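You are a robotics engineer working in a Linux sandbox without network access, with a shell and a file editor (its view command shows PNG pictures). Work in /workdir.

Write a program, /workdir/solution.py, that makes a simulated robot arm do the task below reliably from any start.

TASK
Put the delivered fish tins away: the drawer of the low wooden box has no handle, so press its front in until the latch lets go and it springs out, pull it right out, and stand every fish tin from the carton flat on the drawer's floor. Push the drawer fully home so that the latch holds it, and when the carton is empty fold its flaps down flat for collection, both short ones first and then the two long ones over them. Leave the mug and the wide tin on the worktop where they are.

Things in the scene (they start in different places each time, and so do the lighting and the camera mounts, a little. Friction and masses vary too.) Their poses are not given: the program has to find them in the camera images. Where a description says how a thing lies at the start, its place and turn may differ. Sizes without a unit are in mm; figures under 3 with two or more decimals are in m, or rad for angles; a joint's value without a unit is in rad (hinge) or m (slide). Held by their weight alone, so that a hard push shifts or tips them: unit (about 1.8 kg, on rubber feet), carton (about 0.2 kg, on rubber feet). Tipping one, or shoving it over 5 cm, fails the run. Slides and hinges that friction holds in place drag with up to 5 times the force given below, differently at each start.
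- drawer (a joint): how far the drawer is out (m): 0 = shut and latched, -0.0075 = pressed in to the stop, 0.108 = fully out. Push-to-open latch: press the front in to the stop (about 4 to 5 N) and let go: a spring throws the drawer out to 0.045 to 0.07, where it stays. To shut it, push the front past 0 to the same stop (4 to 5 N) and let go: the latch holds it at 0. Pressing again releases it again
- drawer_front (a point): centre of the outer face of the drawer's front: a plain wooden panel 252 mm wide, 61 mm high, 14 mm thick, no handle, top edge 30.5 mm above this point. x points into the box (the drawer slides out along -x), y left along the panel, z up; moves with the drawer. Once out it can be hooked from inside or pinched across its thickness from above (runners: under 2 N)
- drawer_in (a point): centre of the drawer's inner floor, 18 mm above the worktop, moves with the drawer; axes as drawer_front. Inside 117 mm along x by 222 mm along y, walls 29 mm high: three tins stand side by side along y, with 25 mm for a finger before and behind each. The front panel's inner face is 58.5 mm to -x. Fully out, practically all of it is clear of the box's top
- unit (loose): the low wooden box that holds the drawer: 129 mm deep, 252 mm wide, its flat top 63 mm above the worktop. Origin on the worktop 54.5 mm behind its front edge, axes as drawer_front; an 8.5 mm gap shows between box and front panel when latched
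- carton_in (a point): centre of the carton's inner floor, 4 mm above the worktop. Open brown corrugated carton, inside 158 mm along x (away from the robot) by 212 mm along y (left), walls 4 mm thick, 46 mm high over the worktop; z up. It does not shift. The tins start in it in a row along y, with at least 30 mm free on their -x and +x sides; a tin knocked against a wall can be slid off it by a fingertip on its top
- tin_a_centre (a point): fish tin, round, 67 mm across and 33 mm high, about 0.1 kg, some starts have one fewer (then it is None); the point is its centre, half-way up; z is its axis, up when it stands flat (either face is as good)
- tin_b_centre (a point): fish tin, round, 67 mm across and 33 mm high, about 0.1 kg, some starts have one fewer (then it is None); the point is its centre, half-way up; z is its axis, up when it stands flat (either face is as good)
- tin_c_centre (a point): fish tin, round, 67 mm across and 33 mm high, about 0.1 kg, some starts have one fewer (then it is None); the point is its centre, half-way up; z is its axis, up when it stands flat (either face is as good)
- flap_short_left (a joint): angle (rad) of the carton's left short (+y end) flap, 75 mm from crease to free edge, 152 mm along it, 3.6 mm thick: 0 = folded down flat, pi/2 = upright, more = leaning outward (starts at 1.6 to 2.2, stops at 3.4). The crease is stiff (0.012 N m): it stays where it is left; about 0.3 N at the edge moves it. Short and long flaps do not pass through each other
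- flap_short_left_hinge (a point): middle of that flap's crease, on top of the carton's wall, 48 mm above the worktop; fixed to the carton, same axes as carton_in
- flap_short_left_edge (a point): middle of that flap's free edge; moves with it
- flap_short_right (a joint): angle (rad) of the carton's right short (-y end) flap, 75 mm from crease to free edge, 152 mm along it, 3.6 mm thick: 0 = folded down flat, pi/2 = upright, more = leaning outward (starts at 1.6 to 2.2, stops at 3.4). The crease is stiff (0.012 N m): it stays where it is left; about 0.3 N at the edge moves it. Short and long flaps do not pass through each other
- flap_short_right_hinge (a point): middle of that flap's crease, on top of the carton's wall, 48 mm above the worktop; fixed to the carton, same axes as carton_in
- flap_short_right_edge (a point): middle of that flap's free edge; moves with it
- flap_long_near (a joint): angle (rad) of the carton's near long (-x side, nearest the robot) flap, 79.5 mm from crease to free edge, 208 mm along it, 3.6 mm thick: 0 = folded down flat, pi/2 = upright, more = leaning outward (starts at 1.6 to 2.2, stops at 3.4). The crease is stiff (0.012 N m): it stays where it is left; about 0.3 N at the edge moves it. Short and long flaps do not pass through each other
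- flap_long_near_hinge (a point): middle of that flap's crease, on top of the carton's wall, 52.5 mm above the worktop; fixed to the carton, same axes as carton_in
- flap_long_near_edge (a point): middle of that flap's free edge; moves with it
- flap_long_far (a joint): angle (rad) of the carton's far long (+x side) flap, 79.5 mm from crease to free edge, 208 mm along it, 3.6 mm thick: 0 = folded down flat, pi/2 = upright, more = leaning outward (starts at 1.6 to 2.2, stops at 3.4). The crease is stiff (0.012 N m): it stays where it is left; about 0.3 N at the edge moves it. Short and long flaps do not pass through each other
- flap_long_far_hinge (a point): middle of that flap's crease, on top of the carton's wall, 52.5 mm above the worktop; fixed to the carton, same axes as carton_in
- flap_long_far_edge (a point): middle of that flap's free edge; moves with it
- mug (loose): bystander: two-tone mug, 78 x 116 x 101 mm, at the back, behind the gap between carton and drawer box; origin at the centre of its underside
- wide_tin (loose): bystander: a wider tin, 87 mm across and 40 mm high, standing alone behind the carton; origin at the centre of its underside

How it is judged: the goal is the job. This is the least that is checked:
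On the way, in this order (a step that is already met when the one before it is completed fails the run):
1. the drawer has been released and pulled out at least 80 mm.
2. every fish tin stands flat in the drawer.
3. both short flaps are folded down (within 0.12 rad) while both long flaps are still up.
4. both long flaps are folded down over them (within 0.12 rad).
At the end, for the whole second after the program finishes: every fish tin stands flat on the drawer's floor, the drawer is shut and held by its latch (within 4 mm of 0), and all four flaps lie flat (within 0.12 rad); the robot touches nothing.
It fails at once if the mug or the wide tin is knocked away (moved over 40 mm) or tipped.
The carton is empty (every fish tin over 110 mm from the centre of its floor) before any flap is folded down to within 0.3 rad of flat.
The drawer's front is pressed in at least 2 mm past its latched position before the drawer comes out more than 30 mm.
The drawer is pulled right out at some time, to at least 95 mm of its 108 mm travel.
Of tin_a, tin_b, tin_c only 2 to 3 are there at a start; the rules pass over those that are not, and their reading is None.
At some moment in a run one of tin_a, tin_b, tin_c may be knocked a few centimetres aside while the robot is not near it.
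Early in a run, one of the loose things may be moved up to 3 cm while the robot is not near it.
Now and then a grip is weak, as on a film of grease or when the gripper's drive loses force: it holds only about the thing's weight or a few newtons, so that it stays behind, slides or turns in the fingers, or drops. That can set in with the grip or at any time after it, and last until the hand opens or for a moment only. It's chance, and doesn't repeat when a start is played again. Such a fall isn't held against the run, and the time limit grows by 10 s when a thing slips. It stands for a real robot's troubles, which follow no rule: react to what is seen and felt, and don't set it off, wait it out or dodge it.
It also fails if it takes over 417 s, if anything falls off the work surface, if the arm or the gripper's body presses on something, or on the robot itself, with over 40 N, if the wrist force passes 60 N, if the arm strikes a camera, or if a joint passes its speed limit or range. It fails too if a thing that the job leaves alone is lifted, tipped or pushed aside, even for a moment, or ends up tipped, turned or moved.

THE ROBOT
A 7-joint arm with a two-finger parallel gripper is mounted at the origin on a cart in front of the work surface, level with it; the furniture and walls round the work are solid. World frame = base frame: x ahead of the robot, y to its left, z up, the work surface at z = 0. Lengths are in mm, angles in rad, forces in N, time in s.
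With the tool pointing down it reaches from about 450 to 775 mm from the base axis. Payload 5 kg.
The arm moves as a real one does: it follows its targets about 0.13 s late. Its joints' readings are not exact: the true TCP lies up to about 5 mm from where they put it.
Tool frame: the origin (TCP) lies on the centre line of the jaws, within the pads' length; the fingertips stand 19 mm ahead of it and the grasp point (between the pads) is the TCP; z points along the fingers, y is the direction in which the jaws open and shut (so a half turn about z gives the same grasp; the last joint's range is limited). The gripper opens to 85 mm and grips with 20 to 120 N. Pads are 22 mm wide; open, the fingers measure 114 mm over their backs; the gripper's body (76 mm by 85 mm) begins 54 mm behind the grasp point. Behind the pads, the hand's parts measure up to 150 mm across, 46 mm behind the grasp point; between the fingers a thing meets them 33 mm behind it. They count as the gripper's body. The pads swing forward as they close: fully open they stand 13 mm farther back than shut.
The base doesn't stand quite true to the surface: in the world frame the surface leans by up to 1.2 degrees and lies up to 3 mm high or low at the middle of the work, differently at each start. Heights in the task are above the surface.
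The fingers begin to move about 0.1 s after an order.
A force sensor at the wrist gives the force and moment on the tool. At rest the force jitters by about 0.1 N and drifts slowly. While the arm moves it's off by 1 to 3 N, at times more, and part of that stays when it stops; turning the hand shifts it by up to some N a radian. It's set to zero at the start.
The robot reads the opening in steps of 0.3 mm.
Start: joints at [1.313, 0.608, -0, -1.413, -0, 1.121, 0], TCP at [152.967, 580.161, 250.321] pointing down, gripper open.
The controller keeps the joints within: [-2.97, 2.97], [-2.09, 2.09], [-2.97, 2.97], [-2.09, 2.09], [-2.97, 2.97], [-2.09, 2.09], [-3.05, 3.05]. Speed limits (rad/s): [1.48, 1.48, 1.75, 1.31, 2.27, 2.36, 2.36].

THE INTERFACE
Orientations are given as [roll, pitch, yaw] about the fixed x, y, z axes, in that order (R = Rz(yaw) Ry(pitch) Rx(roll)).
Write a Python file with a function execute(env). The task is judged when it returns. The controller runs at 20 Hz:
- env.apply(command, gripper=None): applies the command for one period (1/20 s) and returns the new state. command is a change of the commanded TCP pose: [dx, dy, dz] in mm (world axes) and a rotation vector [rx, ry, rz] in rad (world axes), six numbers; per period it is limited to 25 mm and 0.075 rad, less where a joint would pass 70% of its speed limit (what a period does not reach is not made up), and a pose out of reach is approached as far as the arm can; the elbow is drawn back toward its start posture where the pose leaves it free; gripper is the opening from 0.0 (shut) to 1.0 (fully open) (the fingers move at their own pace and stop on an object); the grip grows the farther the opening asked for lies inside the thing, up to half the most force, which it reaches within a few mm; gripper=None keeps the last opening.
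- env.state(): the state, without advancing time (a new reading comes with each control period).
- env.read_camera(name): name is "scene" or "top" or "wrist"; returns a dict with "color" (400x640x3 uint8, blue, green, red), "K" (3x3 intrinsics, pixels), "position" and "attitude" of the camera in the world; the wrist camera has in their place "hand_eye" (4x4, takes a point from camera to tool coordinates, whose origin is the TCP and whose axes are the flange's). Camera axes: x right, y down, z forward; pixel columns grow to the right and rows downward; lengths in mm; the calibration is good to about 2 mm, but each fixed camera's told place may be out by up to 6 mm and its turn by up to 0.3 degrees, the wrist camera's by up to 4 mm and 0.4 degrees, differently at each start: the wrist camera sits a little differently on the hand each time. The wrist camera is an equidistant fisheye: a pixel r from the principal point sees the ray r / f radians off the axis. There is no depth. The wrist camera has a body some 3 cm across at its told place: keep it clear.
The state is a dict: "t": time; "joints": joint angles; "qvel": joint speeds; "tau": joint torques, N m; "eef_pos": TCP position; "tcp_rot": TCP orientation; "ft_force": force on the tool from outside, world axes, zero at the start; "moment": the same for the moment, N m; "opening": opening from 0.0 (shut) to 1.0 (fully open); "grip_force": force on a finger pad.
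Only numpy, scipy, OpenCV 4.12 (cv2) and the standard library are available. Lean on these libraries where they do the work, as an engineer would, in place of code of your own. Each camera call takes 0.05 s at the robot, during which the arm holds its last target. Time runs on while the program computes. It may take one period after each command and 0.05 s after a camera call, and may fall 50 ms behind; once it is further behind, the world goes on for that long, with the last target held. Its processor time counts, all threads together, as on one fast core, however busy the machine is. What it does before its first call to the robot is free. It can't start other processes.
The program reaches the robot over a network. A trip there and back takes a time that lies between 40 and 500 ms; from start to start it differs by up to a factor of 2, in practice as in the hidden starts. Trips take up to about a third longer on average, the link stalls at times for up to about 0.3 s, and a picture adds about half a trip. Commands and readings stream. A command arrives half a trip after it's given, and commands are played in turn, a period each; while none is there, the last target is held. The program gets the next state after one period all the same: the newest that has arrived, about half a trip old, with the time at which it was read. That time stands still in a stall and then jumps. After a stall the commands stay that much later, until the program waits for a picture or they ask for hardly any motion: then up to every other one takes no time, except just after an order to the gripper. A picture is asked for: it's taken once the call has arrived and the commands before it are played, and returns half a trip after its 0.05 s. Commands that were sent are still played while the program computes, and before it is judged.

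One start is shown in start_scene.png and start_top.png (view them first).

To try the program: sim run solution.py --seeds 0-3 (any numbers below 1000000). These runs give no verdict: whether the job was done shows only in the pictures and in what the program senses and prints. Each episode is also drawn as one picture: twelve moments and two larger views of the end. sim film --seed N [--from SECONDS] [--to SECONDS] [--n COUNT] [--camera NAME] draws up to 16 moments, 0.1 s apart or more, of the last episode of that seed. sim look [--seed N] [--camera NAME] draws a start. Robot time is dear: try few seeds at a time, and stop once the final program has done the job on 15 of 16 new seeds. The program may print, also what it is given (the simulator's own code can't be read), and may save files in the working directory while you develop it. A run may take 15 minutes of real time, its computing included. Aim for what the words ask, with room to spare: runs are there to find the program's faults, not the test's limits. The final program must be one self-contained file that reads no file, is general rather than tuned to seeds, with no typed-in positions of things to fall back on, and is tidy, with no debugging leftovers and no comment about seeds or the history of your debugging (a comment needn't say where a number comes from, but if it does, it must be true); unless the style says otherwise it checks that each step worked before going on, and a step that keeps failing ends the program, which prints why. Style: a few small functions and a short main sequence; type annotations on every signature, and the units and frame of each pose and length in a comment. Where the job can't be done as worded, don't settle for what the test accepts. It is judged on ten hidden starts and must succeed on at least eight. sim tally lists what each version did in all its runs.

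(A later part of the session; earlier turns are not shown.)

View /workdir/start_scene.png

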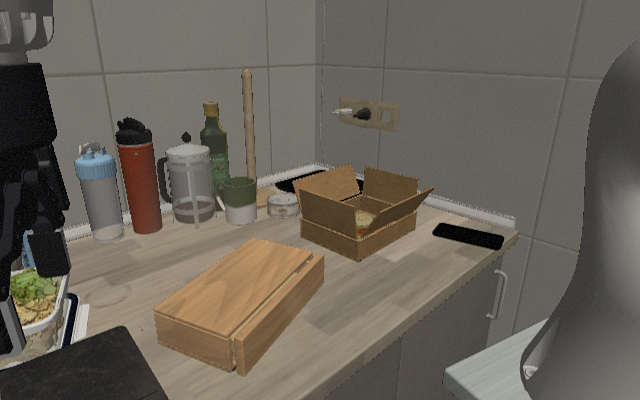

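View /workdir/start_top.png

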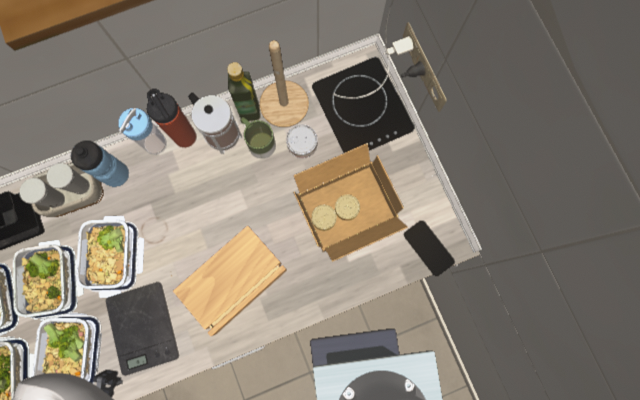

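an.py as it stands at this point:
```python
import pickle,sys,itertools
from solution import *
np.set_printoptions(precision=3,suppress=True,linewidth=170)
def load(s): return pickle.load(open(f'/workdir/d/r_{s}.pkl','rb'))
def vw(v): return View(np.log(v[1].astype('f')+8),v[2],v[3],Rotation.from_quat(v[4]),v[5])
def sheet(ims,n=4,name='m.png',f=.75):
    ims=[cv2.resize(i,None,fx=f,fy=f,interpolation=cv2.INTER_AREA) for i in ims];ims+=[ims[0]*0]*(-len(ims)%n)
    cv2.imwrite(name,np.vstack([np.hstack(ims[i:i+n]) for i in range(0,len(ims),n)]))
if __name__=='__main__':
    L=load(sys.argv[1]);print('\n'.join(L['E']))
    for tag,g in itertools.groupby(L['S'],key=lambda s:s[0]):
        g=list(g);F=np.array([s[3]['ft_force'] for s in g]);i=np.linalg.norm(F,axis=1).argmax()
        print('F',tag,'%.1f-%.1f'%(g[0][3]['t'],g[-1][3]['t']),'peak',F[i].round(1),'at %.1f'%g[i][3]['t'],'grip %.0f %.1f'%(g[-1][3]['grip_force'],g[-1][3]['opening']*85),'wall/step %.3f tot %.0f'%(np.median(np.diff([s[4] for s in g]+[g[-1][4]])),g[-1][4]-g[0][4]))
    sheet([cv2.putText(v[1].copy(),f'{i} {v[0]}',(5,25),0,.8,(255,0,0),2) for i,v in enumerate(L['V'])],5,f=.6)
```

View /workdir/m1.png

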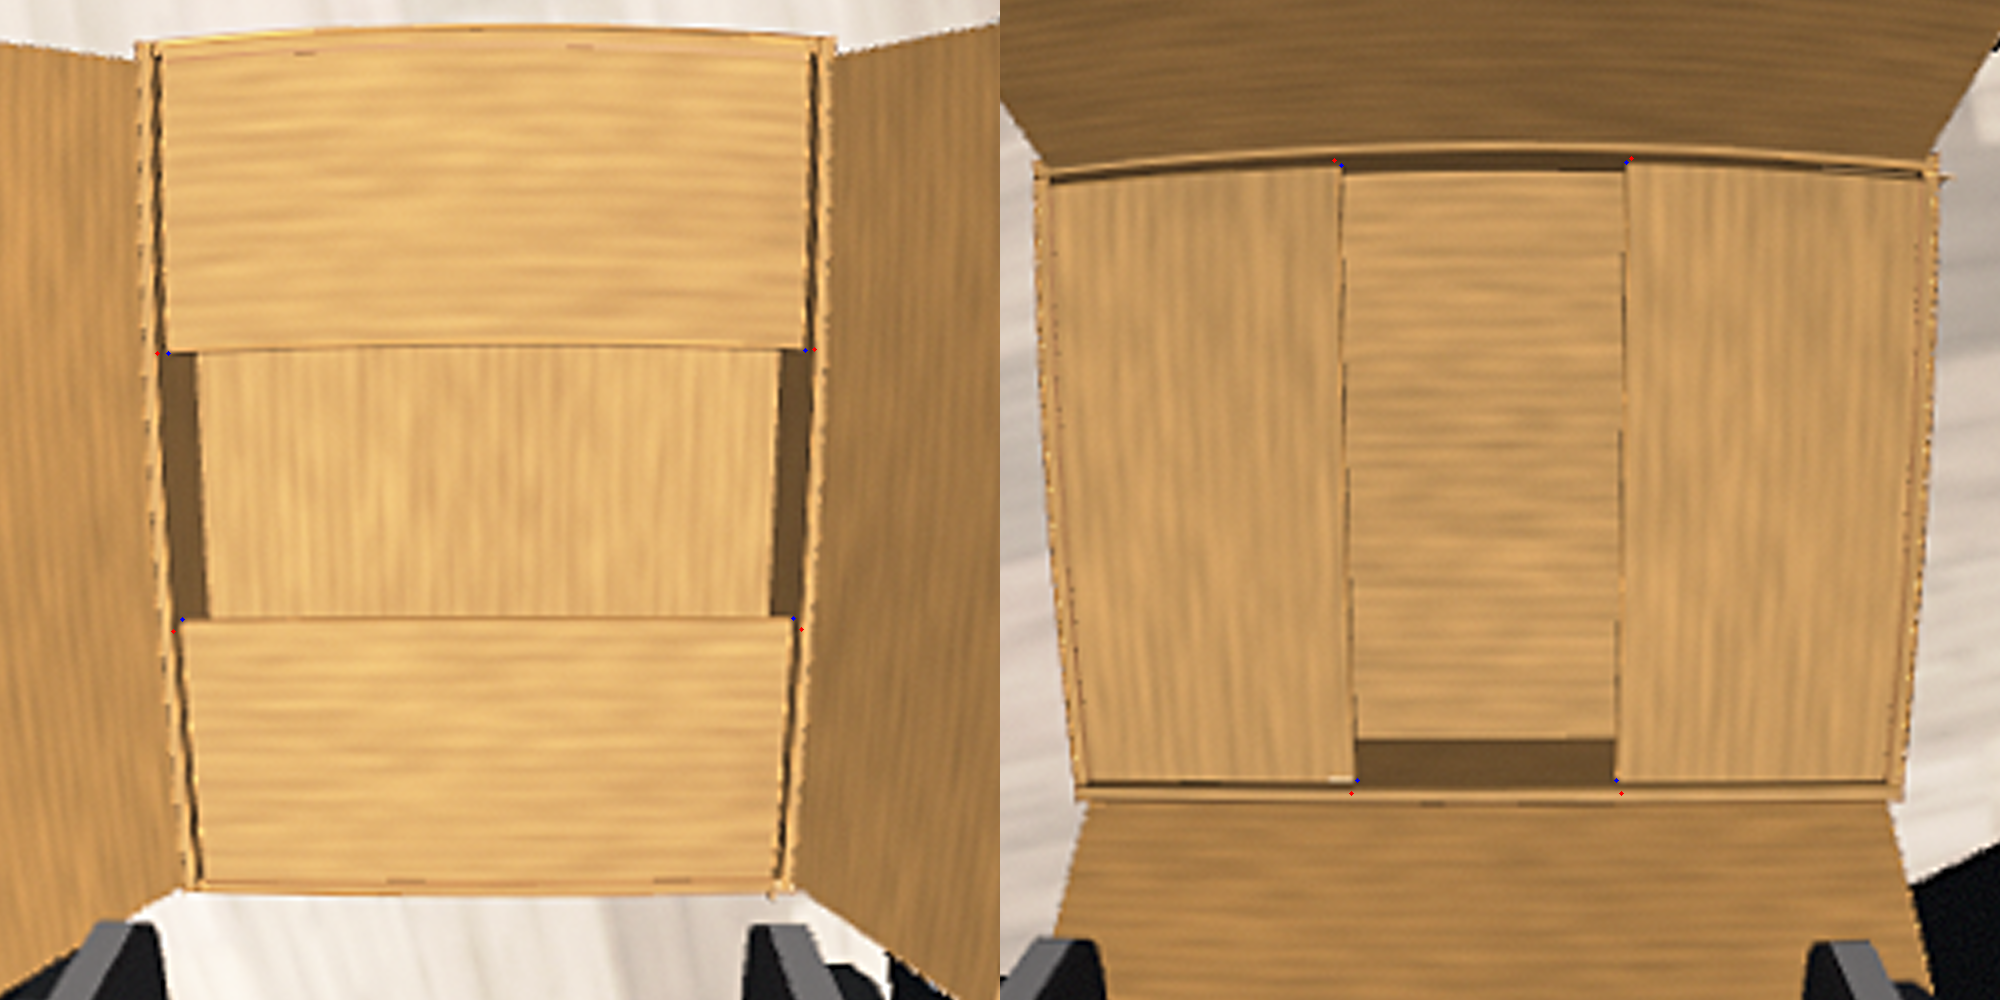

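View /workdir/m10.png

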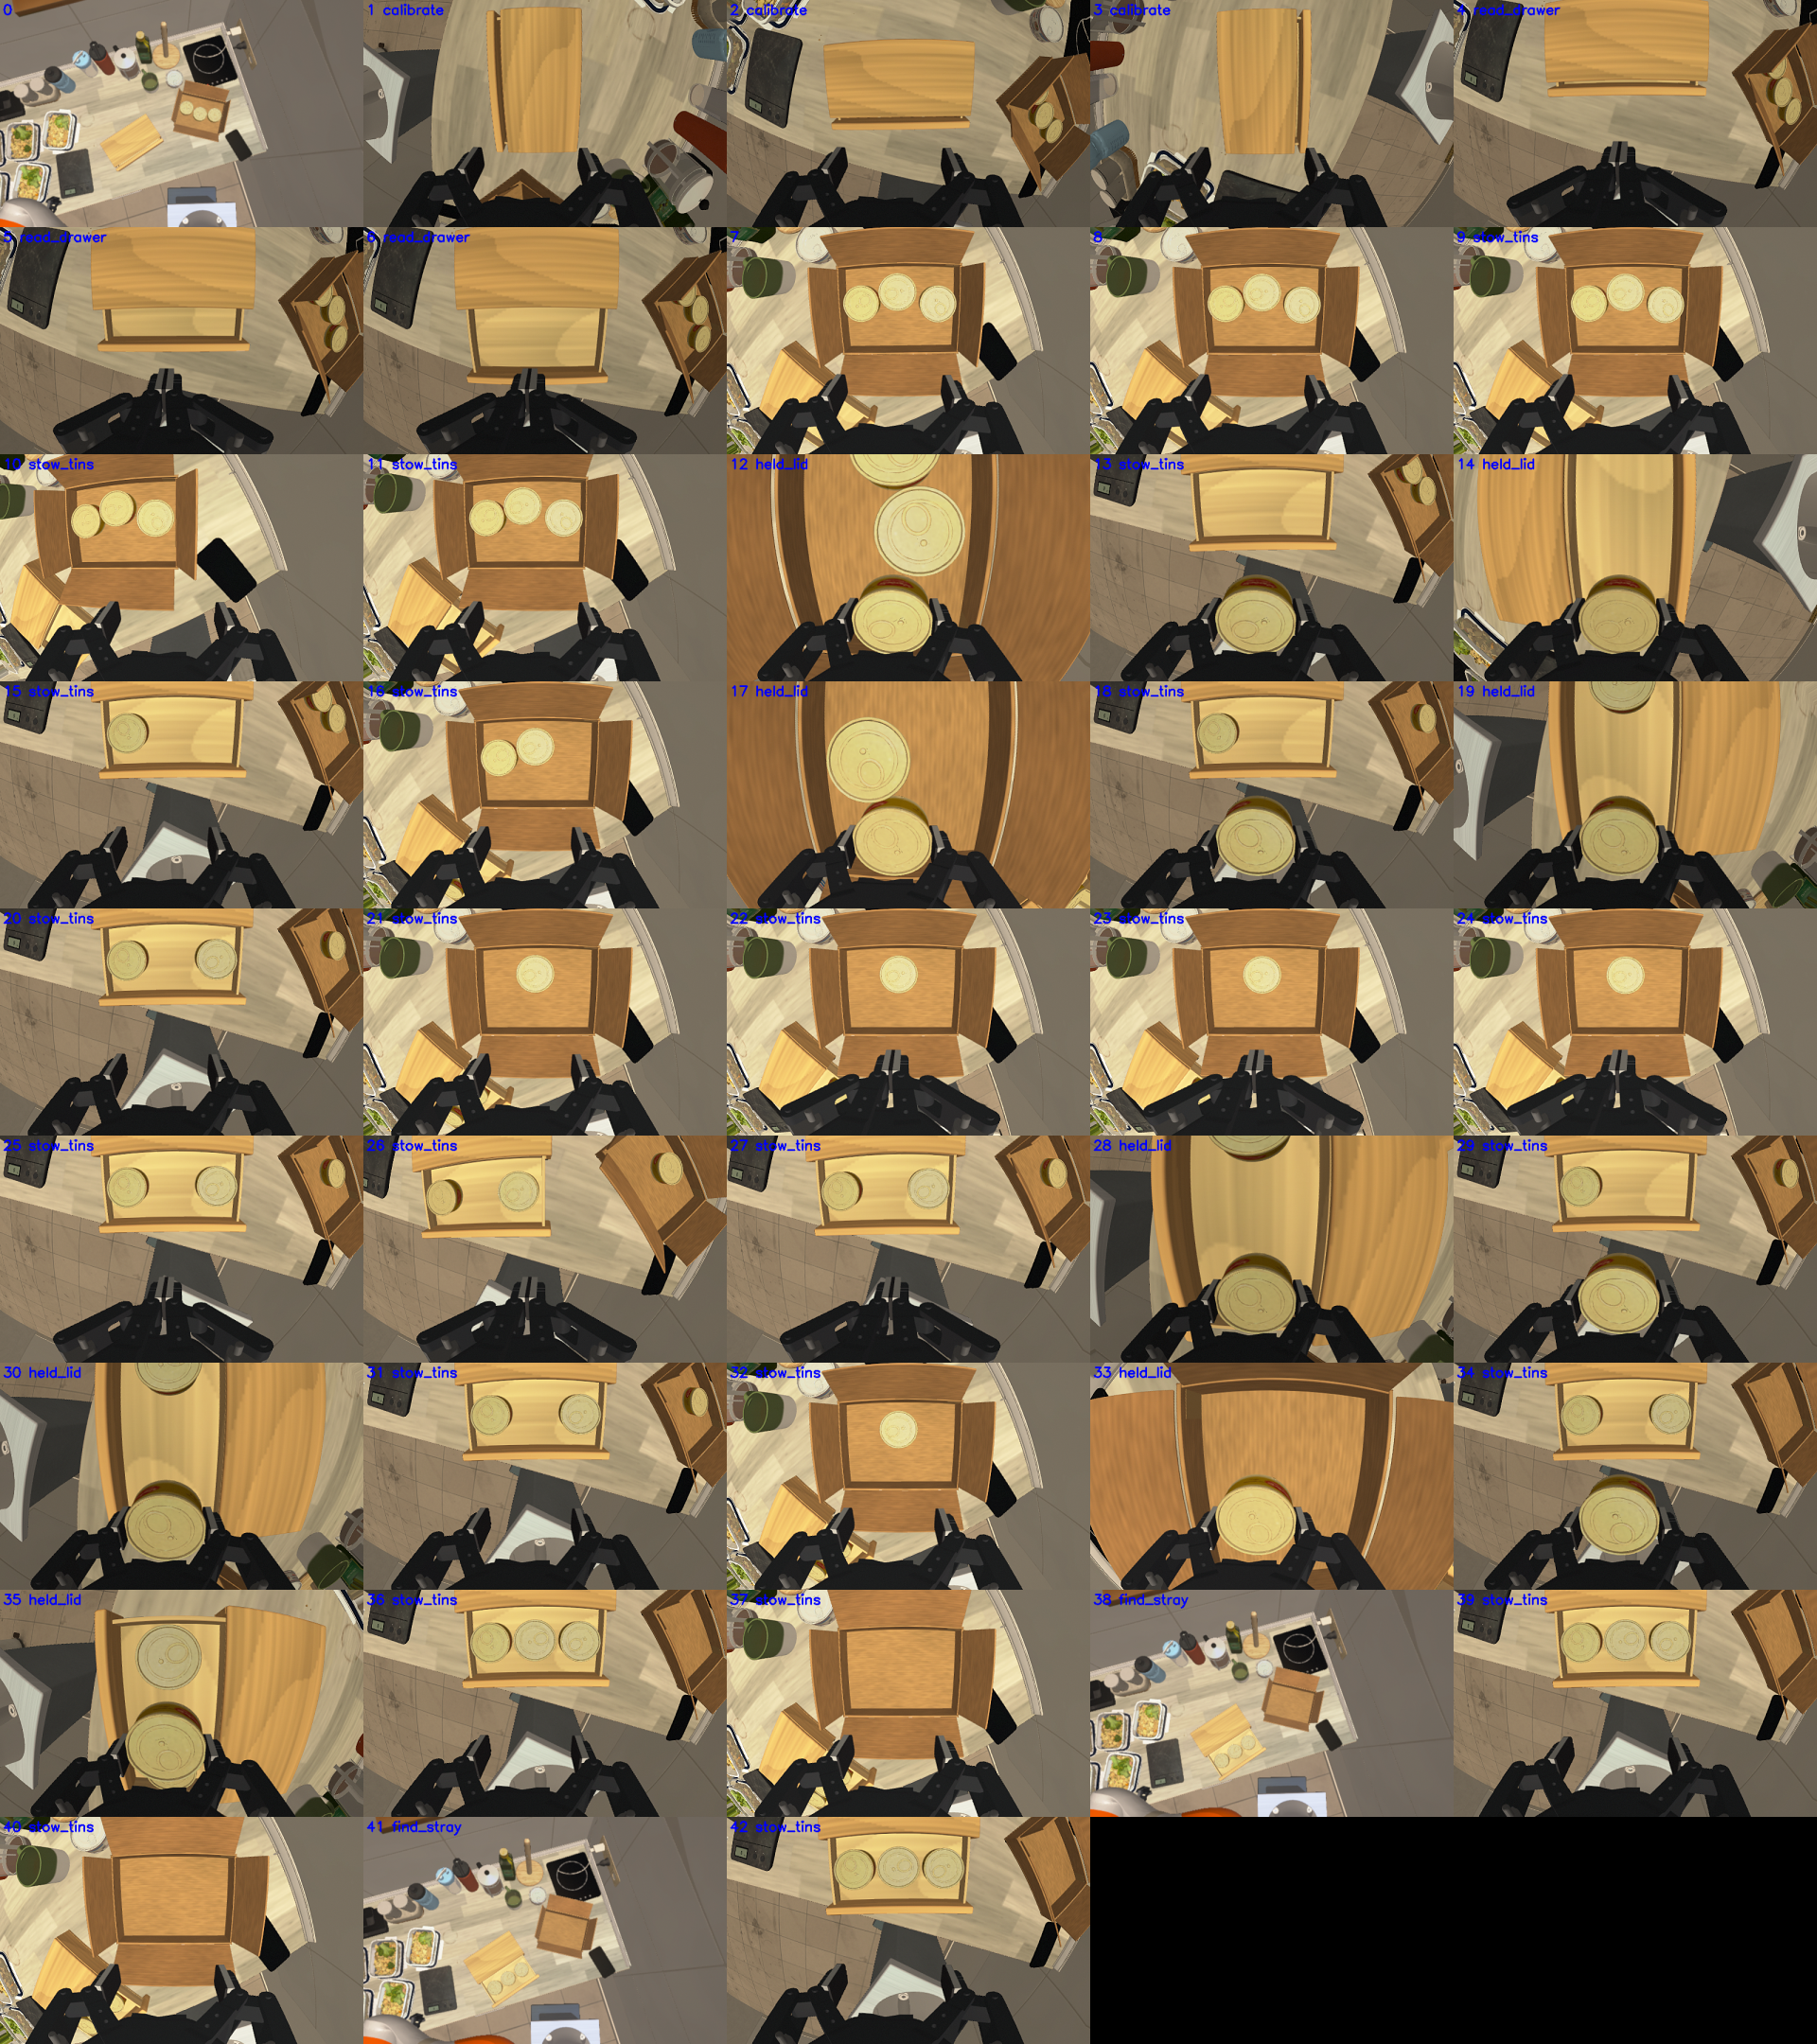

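```bash
cd /workdir; export OMP_NUM_THREADS=1; cp d/r_10.pkl d/r_10a.pkl; cp d/r_7.pkl d/r_7a.pkl; python3 an.py 10 | grep "fit Lid" | grep " v9 \| v25 \| v36 \| v14 \| v19 \| v30 \| v11 " | cut -c1-110
cat > t7.py <<'E'
from an import *
for s in ('6b','7a','10a'):
    L=load(s);V=[vw(v) for v in L['V']];fx=[np.array(e.split('[')[2].strip(']').split(),float) for e in L['E'] if 'Unit v3' in e][0]
    u0=[f[3] for f in L['F'] if f[1]==3][0];u=Unit([f[3] for f in L['F'] if f[1]==6][-1]);dz=u.q[2]-u0[2]
    for i in (1,2,3): V[i]=V[i].shifted(fx);V[i]=V[i]._replace(eye=V[i].eye+dz*UP)
    low=[i for i,v in enumerate(L['V']) if v[0]=='held_lid' and v[6][2]>70][:3]
    U=lambda i,d=np.zeros(7):Unit(u.q+d) if i>5 else Unit([*(u.q+d)[:6],0])
    M=[(i,match_outline(U(i),V[i],5)) for i in [1,2,3,4,6]+low+[i-1 for i in low]]
    def res(x,ex):
        e=x[13:]*ex;r=[]
        for i,(ix,n,ed,_) in M:
            p=V[i].shifted(x[7:13]).project(U(i,x[:7]).points()[ix]);d=p-V[i].K[:2,2];p=p+d*(e[0]+e[1]*(d**2).sum(1,keepdims=True)/310**2)
            r.append(((p+n*e[2]-ed)*n).sum(1))
        return np.r_[np.concatenate(r),x[7:13]/[3,3,.1,.005,.005,.005]*.3,x[13:]*.01]
    for ex in ([0,0,0],[1,0,0],[1,1,1]):
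        o=least_squares(res,np.zeros(16),args=(np.array(ex),),loss='cauchy',f_scale=.5,x_scale='jac');print(s,'dz',dz.round(1),round(o.cost,1),o.x)
L=load('10a');ims=[]
for i in (9,36):
    im=L['V'][i][1];g=vw(L['V'][i]).image@GOLD;g=np.clip((g-np.median(g))*400+100,0,255).astype('u1')
    ims+=[cv2.resize(a[40:190,170:430],None,fx=3.5,fy=3.5,interpolation=cv2.INTER_CUBIC) for a in (im,np.dstack([g]*3))]
sheet(ims,2,f=1)
E
python3 t7.py
```

View /workdir/m.png

```text
43.4   fit Lid v9 1 1.00 [559.785 -76.654  21.522  -0.002  -0.164   0.   ] 
43.4   fit Lid v9 1 0.95 [559.729 -76.739  23.946   0.085  -0.169   0.   ] 
43.4   fit Lid v9 1 0.97 [560.44  -77.309  15.138  -0.298  -0.083   0.   ] 
43.4   fit Lid v9 1 1.00 [562.117 -75.955  21.701  -0.227   0.524   0.   ] 
43.4   fit Lid v9 1 0.95 [559.861 -76.766  21.378  -0.056  -0.224   0.   ] 
43.4   fit Lid v9 1 1.00 [601.335  59.165  39.803   0.032  -0.007   0.   ] 
43.4   fit Lid v9 1 1.00 [601.497  57.656  39.279   0.501   0.062   0.   ] 
43.4   fit Lid v9 1 1.00 [601.349  58.909  41.088  -0.005  -0.007   0.   ] 
43.4   fit Lid v9 1 1.00 [601.526  59.3    39.412   0.039   0.044   0.   ] 
43.4   fit Lid v9 1 1.00 [601.207  59.029  40.101   0.036  -0.045   0.   ] 
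43.4   fit Lid v9 1 1.00 [601.33   58.994  40.573   0.004   0.011  -0.254] 
43.4   fit Lid v9 1 1.00 [602.265  -7.822  34.773  -0.236   0.      0.   ] 
43.4   fit Lid v9 1 0.97 [602.589 -10.079  37.518   0.39    0.009   0.   ] 
43.4   fit Lid v9 1 1.00 [602.291  -7.812  37.54   -0.278  -0.002   0.   ] 
43.4   fit Lid v9 1 0.93 [603.502  -7.88   30.485  -0.147   0.157   0.   ] 
43.4   fit Lid v9 1 0.90 [601.068  -8.396  26.763   0.072  -0.3     0.   ] 
43.4   fit Lid v9 1 0.96 [602.504 -10.719  40.114   0.004   0.011  -0.254] 
46.8   fit Lid v11 2 0.90 [561.361 -73.878  32.657   0.019  -0.29    0.   ] 
46.8   fit Lid v11 2 0.95 [563.591 -75.515  35.381   0.214  -0.028   0.   ] 
46.8   fit Lid v11 2 0.87 [563.564 -73.51   31.733  -0.34    0.094   0.   ] 
46.8   fit Lid v11 2 0.88 [564.818 -74.044  32.342   0.009   0.427   0.   ] 
46.8   fit Lid v11 2 0.87 [561.441 -73.93   33.396   0.027  -0.335   0.   ] 
59.2   fit Lid v14 1 0.83 [304.029 323.837 123.51    0.      0.     -0.994] 
59.2   fit Lid v14 1 0.83 [304.001 323.857 123.39    0.      0.     -0.994] 
82.2   fit Lid v19 1 0.90 [386.559 196.264 117.923   0.      0.      2.148] 
82.2   fit Lid v19 1 0.83 [386.962 195.273 111.543   0.      0.      2.148] 
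130.5   fit Lid v25 1 0.85 [306.603 320.392  58.195   0.054   0.044   0.   ] 
130.5   fit Lid v25 1 0.89 [307.398 319.847  56.288   0.302   0.365   0.   ] 
130.5   fit Lid v25 1 0.88 [306.837 320.36   59.173   0.02    0.038   0.   ] 
130.5   fit Lid v25 1 0.89 [307.728 319.82   56.845   0.281   0.427   0.   ] 
130.5   fit Lid v25 1 0.86 [306.705 320.168  59.082   0.067   0.012   0.   ] 
130.5   fit Lid v25 1 0.94 [306.847 320.279  59.735   0.011   0.001   0.577] 
130.5   fit Lid v25 1 0.57 [380.357 205.917 111.065   0.264   0.42    0.   ] 
130.5   fit Lid v25 1 0.95 [386.407 194.535  37.181   0.023  -0.169   0.   ] 
130.5   fit Lid v25 1 0.23 [374.52  193.653  70.914  -0.438  -0.049   0.   ] 
130.5   fit Lid v25 1 0.87 [388.285 197.229  53.529  -0.152   0.404   0.   ] 
130.5   fit Lid v25 1 0.91 [386.089 196.785  53.419   0.045  -0.413   0.   ] 
145.7   fit Lid v30 1 0.93 [388.33  197.434 122.538   0.      0.      2.148] 
145.7   fit Lid v30 1 0.83 [389.683 194.902 114.914   0.      0.      2.148] 
176.1   fit Lid v36 1 0.96 [308.206 321.412  59.02    0.051   0.026   0.   ] 
176.1   fit Lid v36 1 0.96 [307.86  321.848  56.27    0.104   0.071   0.   ] 
176.1   fit Lid v36 1 0.98 [308.435 321.458  59.543   0.009   0.045   0.   ] 
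176.1   fit Lid v36 1 0.98 [309.411 320.676  57.593   0.306   0.44    0.   ] 
176.1   fit Lid v36 1 0.96 [308.294 321.24   59.68    0.056  -0.      0.   ] 
176.1   fit Lid v36 1 0.95 [308.375 321.424  59.73    0.011   0.001   0.576] 
176.1   fit Lid v36 1 0.96 [388.815 198.101  56.938  -0.01    0.002   0.   ] 
176.1   fit Lid v36 1 0.89 [389.147 198.683  54.203   0.16   -0.13    0.   ] 
176.1   fit Lid v36 1 0.98 [388.593 199.644  56.175  -0.448  -0.094   0.   ] 
176.1   fit Lid v36 1 0.96 [389.992 197.914  52.664  -0.205   0.405   0.   ] 
176.1   fit Lid v36 1 0.97 [389.522 197.755  51.177   0.011  -0.265   0.   ] 
176.1   fit Lid v36 1 0.88 [388.877 198.345  58.082   0.011   0.001   0.576] 
6b dz 0.2 73.4 [-0.469 -0.256 -4.343  0.001  0.003  0.    -1.11   0.086 -2.031  4.497 -0.002 -0.001 -0.     0.     0.     0.   ]
6b dz 0.2 73.4 [-0.473 -0.255 -4.368  0.001  0.003  0.    -1.101  0.098 -2.025  4.417 -0.002 -0.001 -0.     0.     0.     0.   ]
6b dz 0.2 65.6 [-0.831 -0.541  0.736  0.001  0.004  0.    -1.605  0.028 -0.608 -0.003 -0.001 -0.001 -0.     0.006 -0.002 -0.985]
7a dz 2.5 77.7 [ 0.313 -0.035  0.566  0.003 -0.003 -0.004 -0.243  1.264  0.072  0.     0.    -0.005  0.003  0.     0.     0.   ]
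7a dz 2.5 77.7 [ 0.315 -0.031  0.908  0.003 -0.003 -0.004 -0.273  1.256  0.126  0.     0.    -0.005  0.003 -0.001  0.     0.   ]
7a dz 2.5 67.7 [-0.045 -0.404 -0.907  0.003 -0.002 -0.003 -0.39   0.988 -0.601 -0.     0.001 -0.004  0.002  0.013 -0.003 -1.075]
Traceback (most recent call last):
  File "/workdir/t7.py", line 3, in <module>
    L=load(s);V=[vw(v) for v in L['V']];fx=[np.array(e.split('[')[2].strip(']').split(),float) for e in L['E'] if 'Unit v3' in e][0]
                                                     ~~~~~~~~~~~~^^^
IndexError: list index out of range
```

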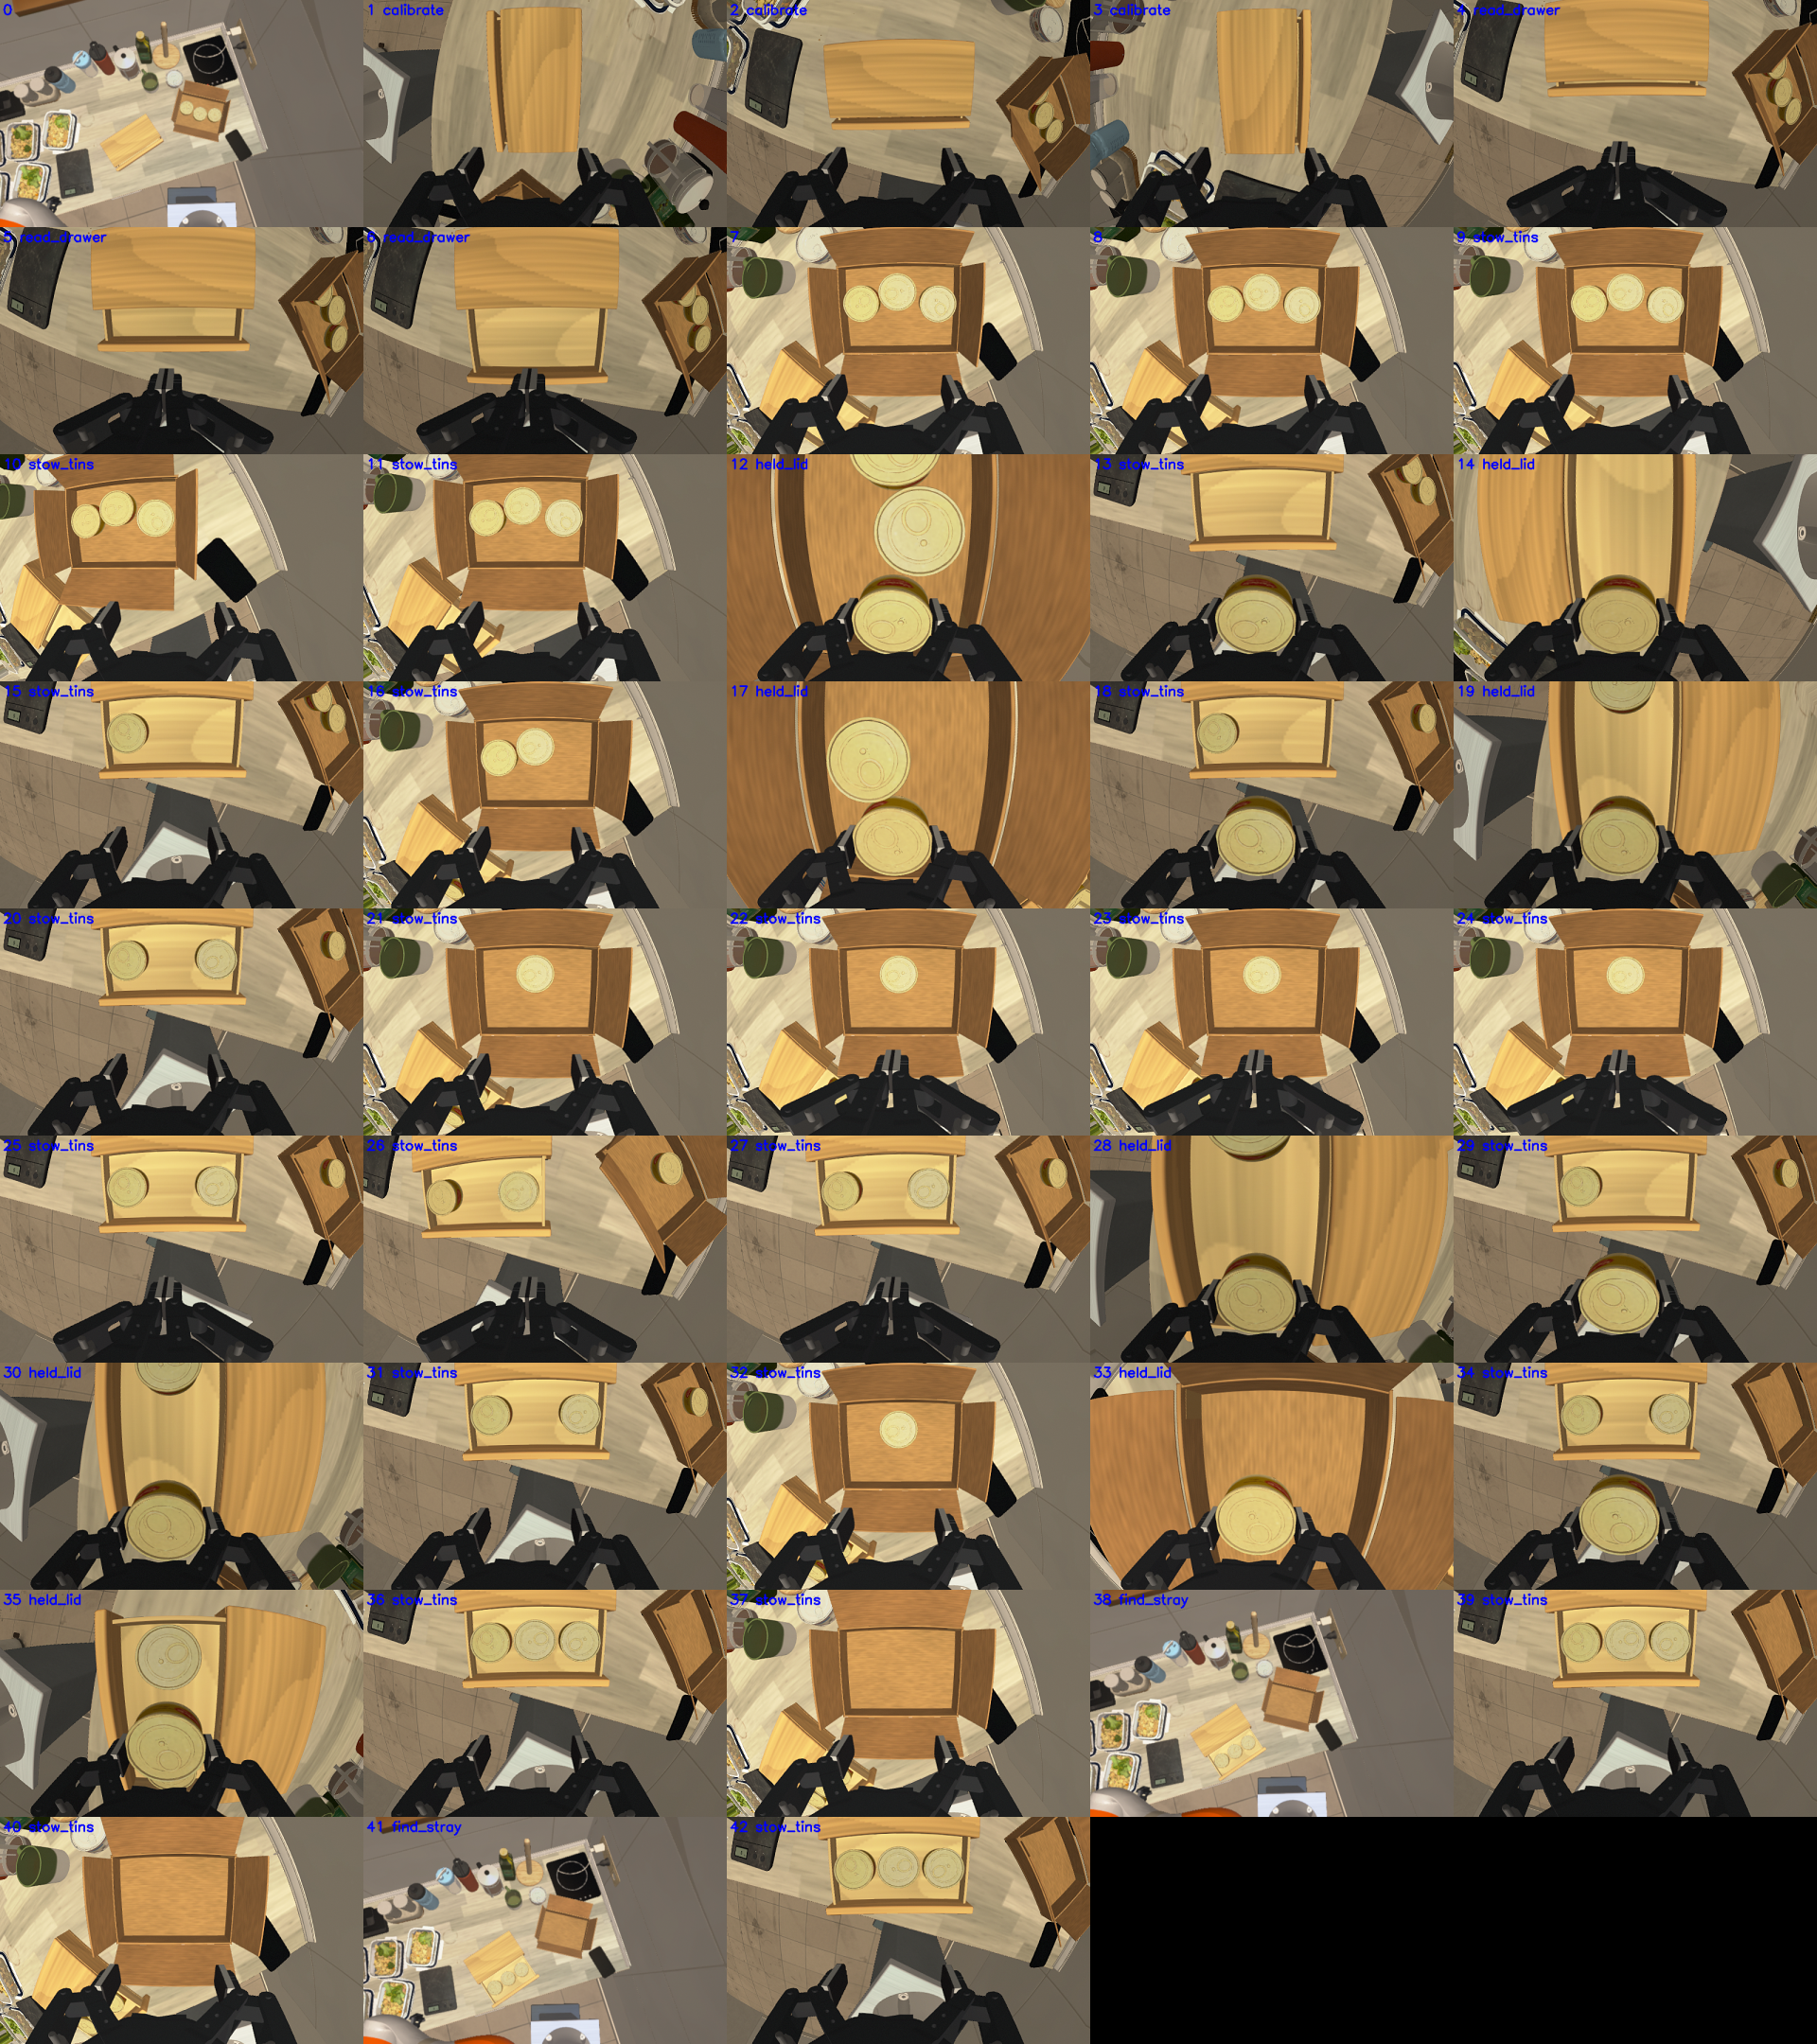

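```bash
cd /workdir; export OMP_NUM_THREADS=1; sed -i "s/'Unit v3' in/'Unit v3 ' in/; s/for s in ('6b','7a','10a')/for s in ('10a',)/" t7.py; python3 t7.py
```

View /workdir/m.png

```text
10a dz 5.8 73.3 [-0.216 -0.136 -4.344  0.003  0.     0.    -0.762  0.278 -2.649  4.396 -0.004 -0.001 -0.001  0.     0.     0.   ]
10a dz 5.8 73.0 [-0.21  -0.111 -4.806  0.003 -0.001  0.    -0.581  0.441 -2.693  3.48  -0.003 -0.002 -0.001  0.005  0.     0.   ]
10a dz 5.8 66.4 [-0.563 -0.348 -0.168  0.003  0.003 -0.    -1.199  0.199 -1.653 -0.017 -0.003 -0.001 -0.     0.007 -0.001 -0.805]
```

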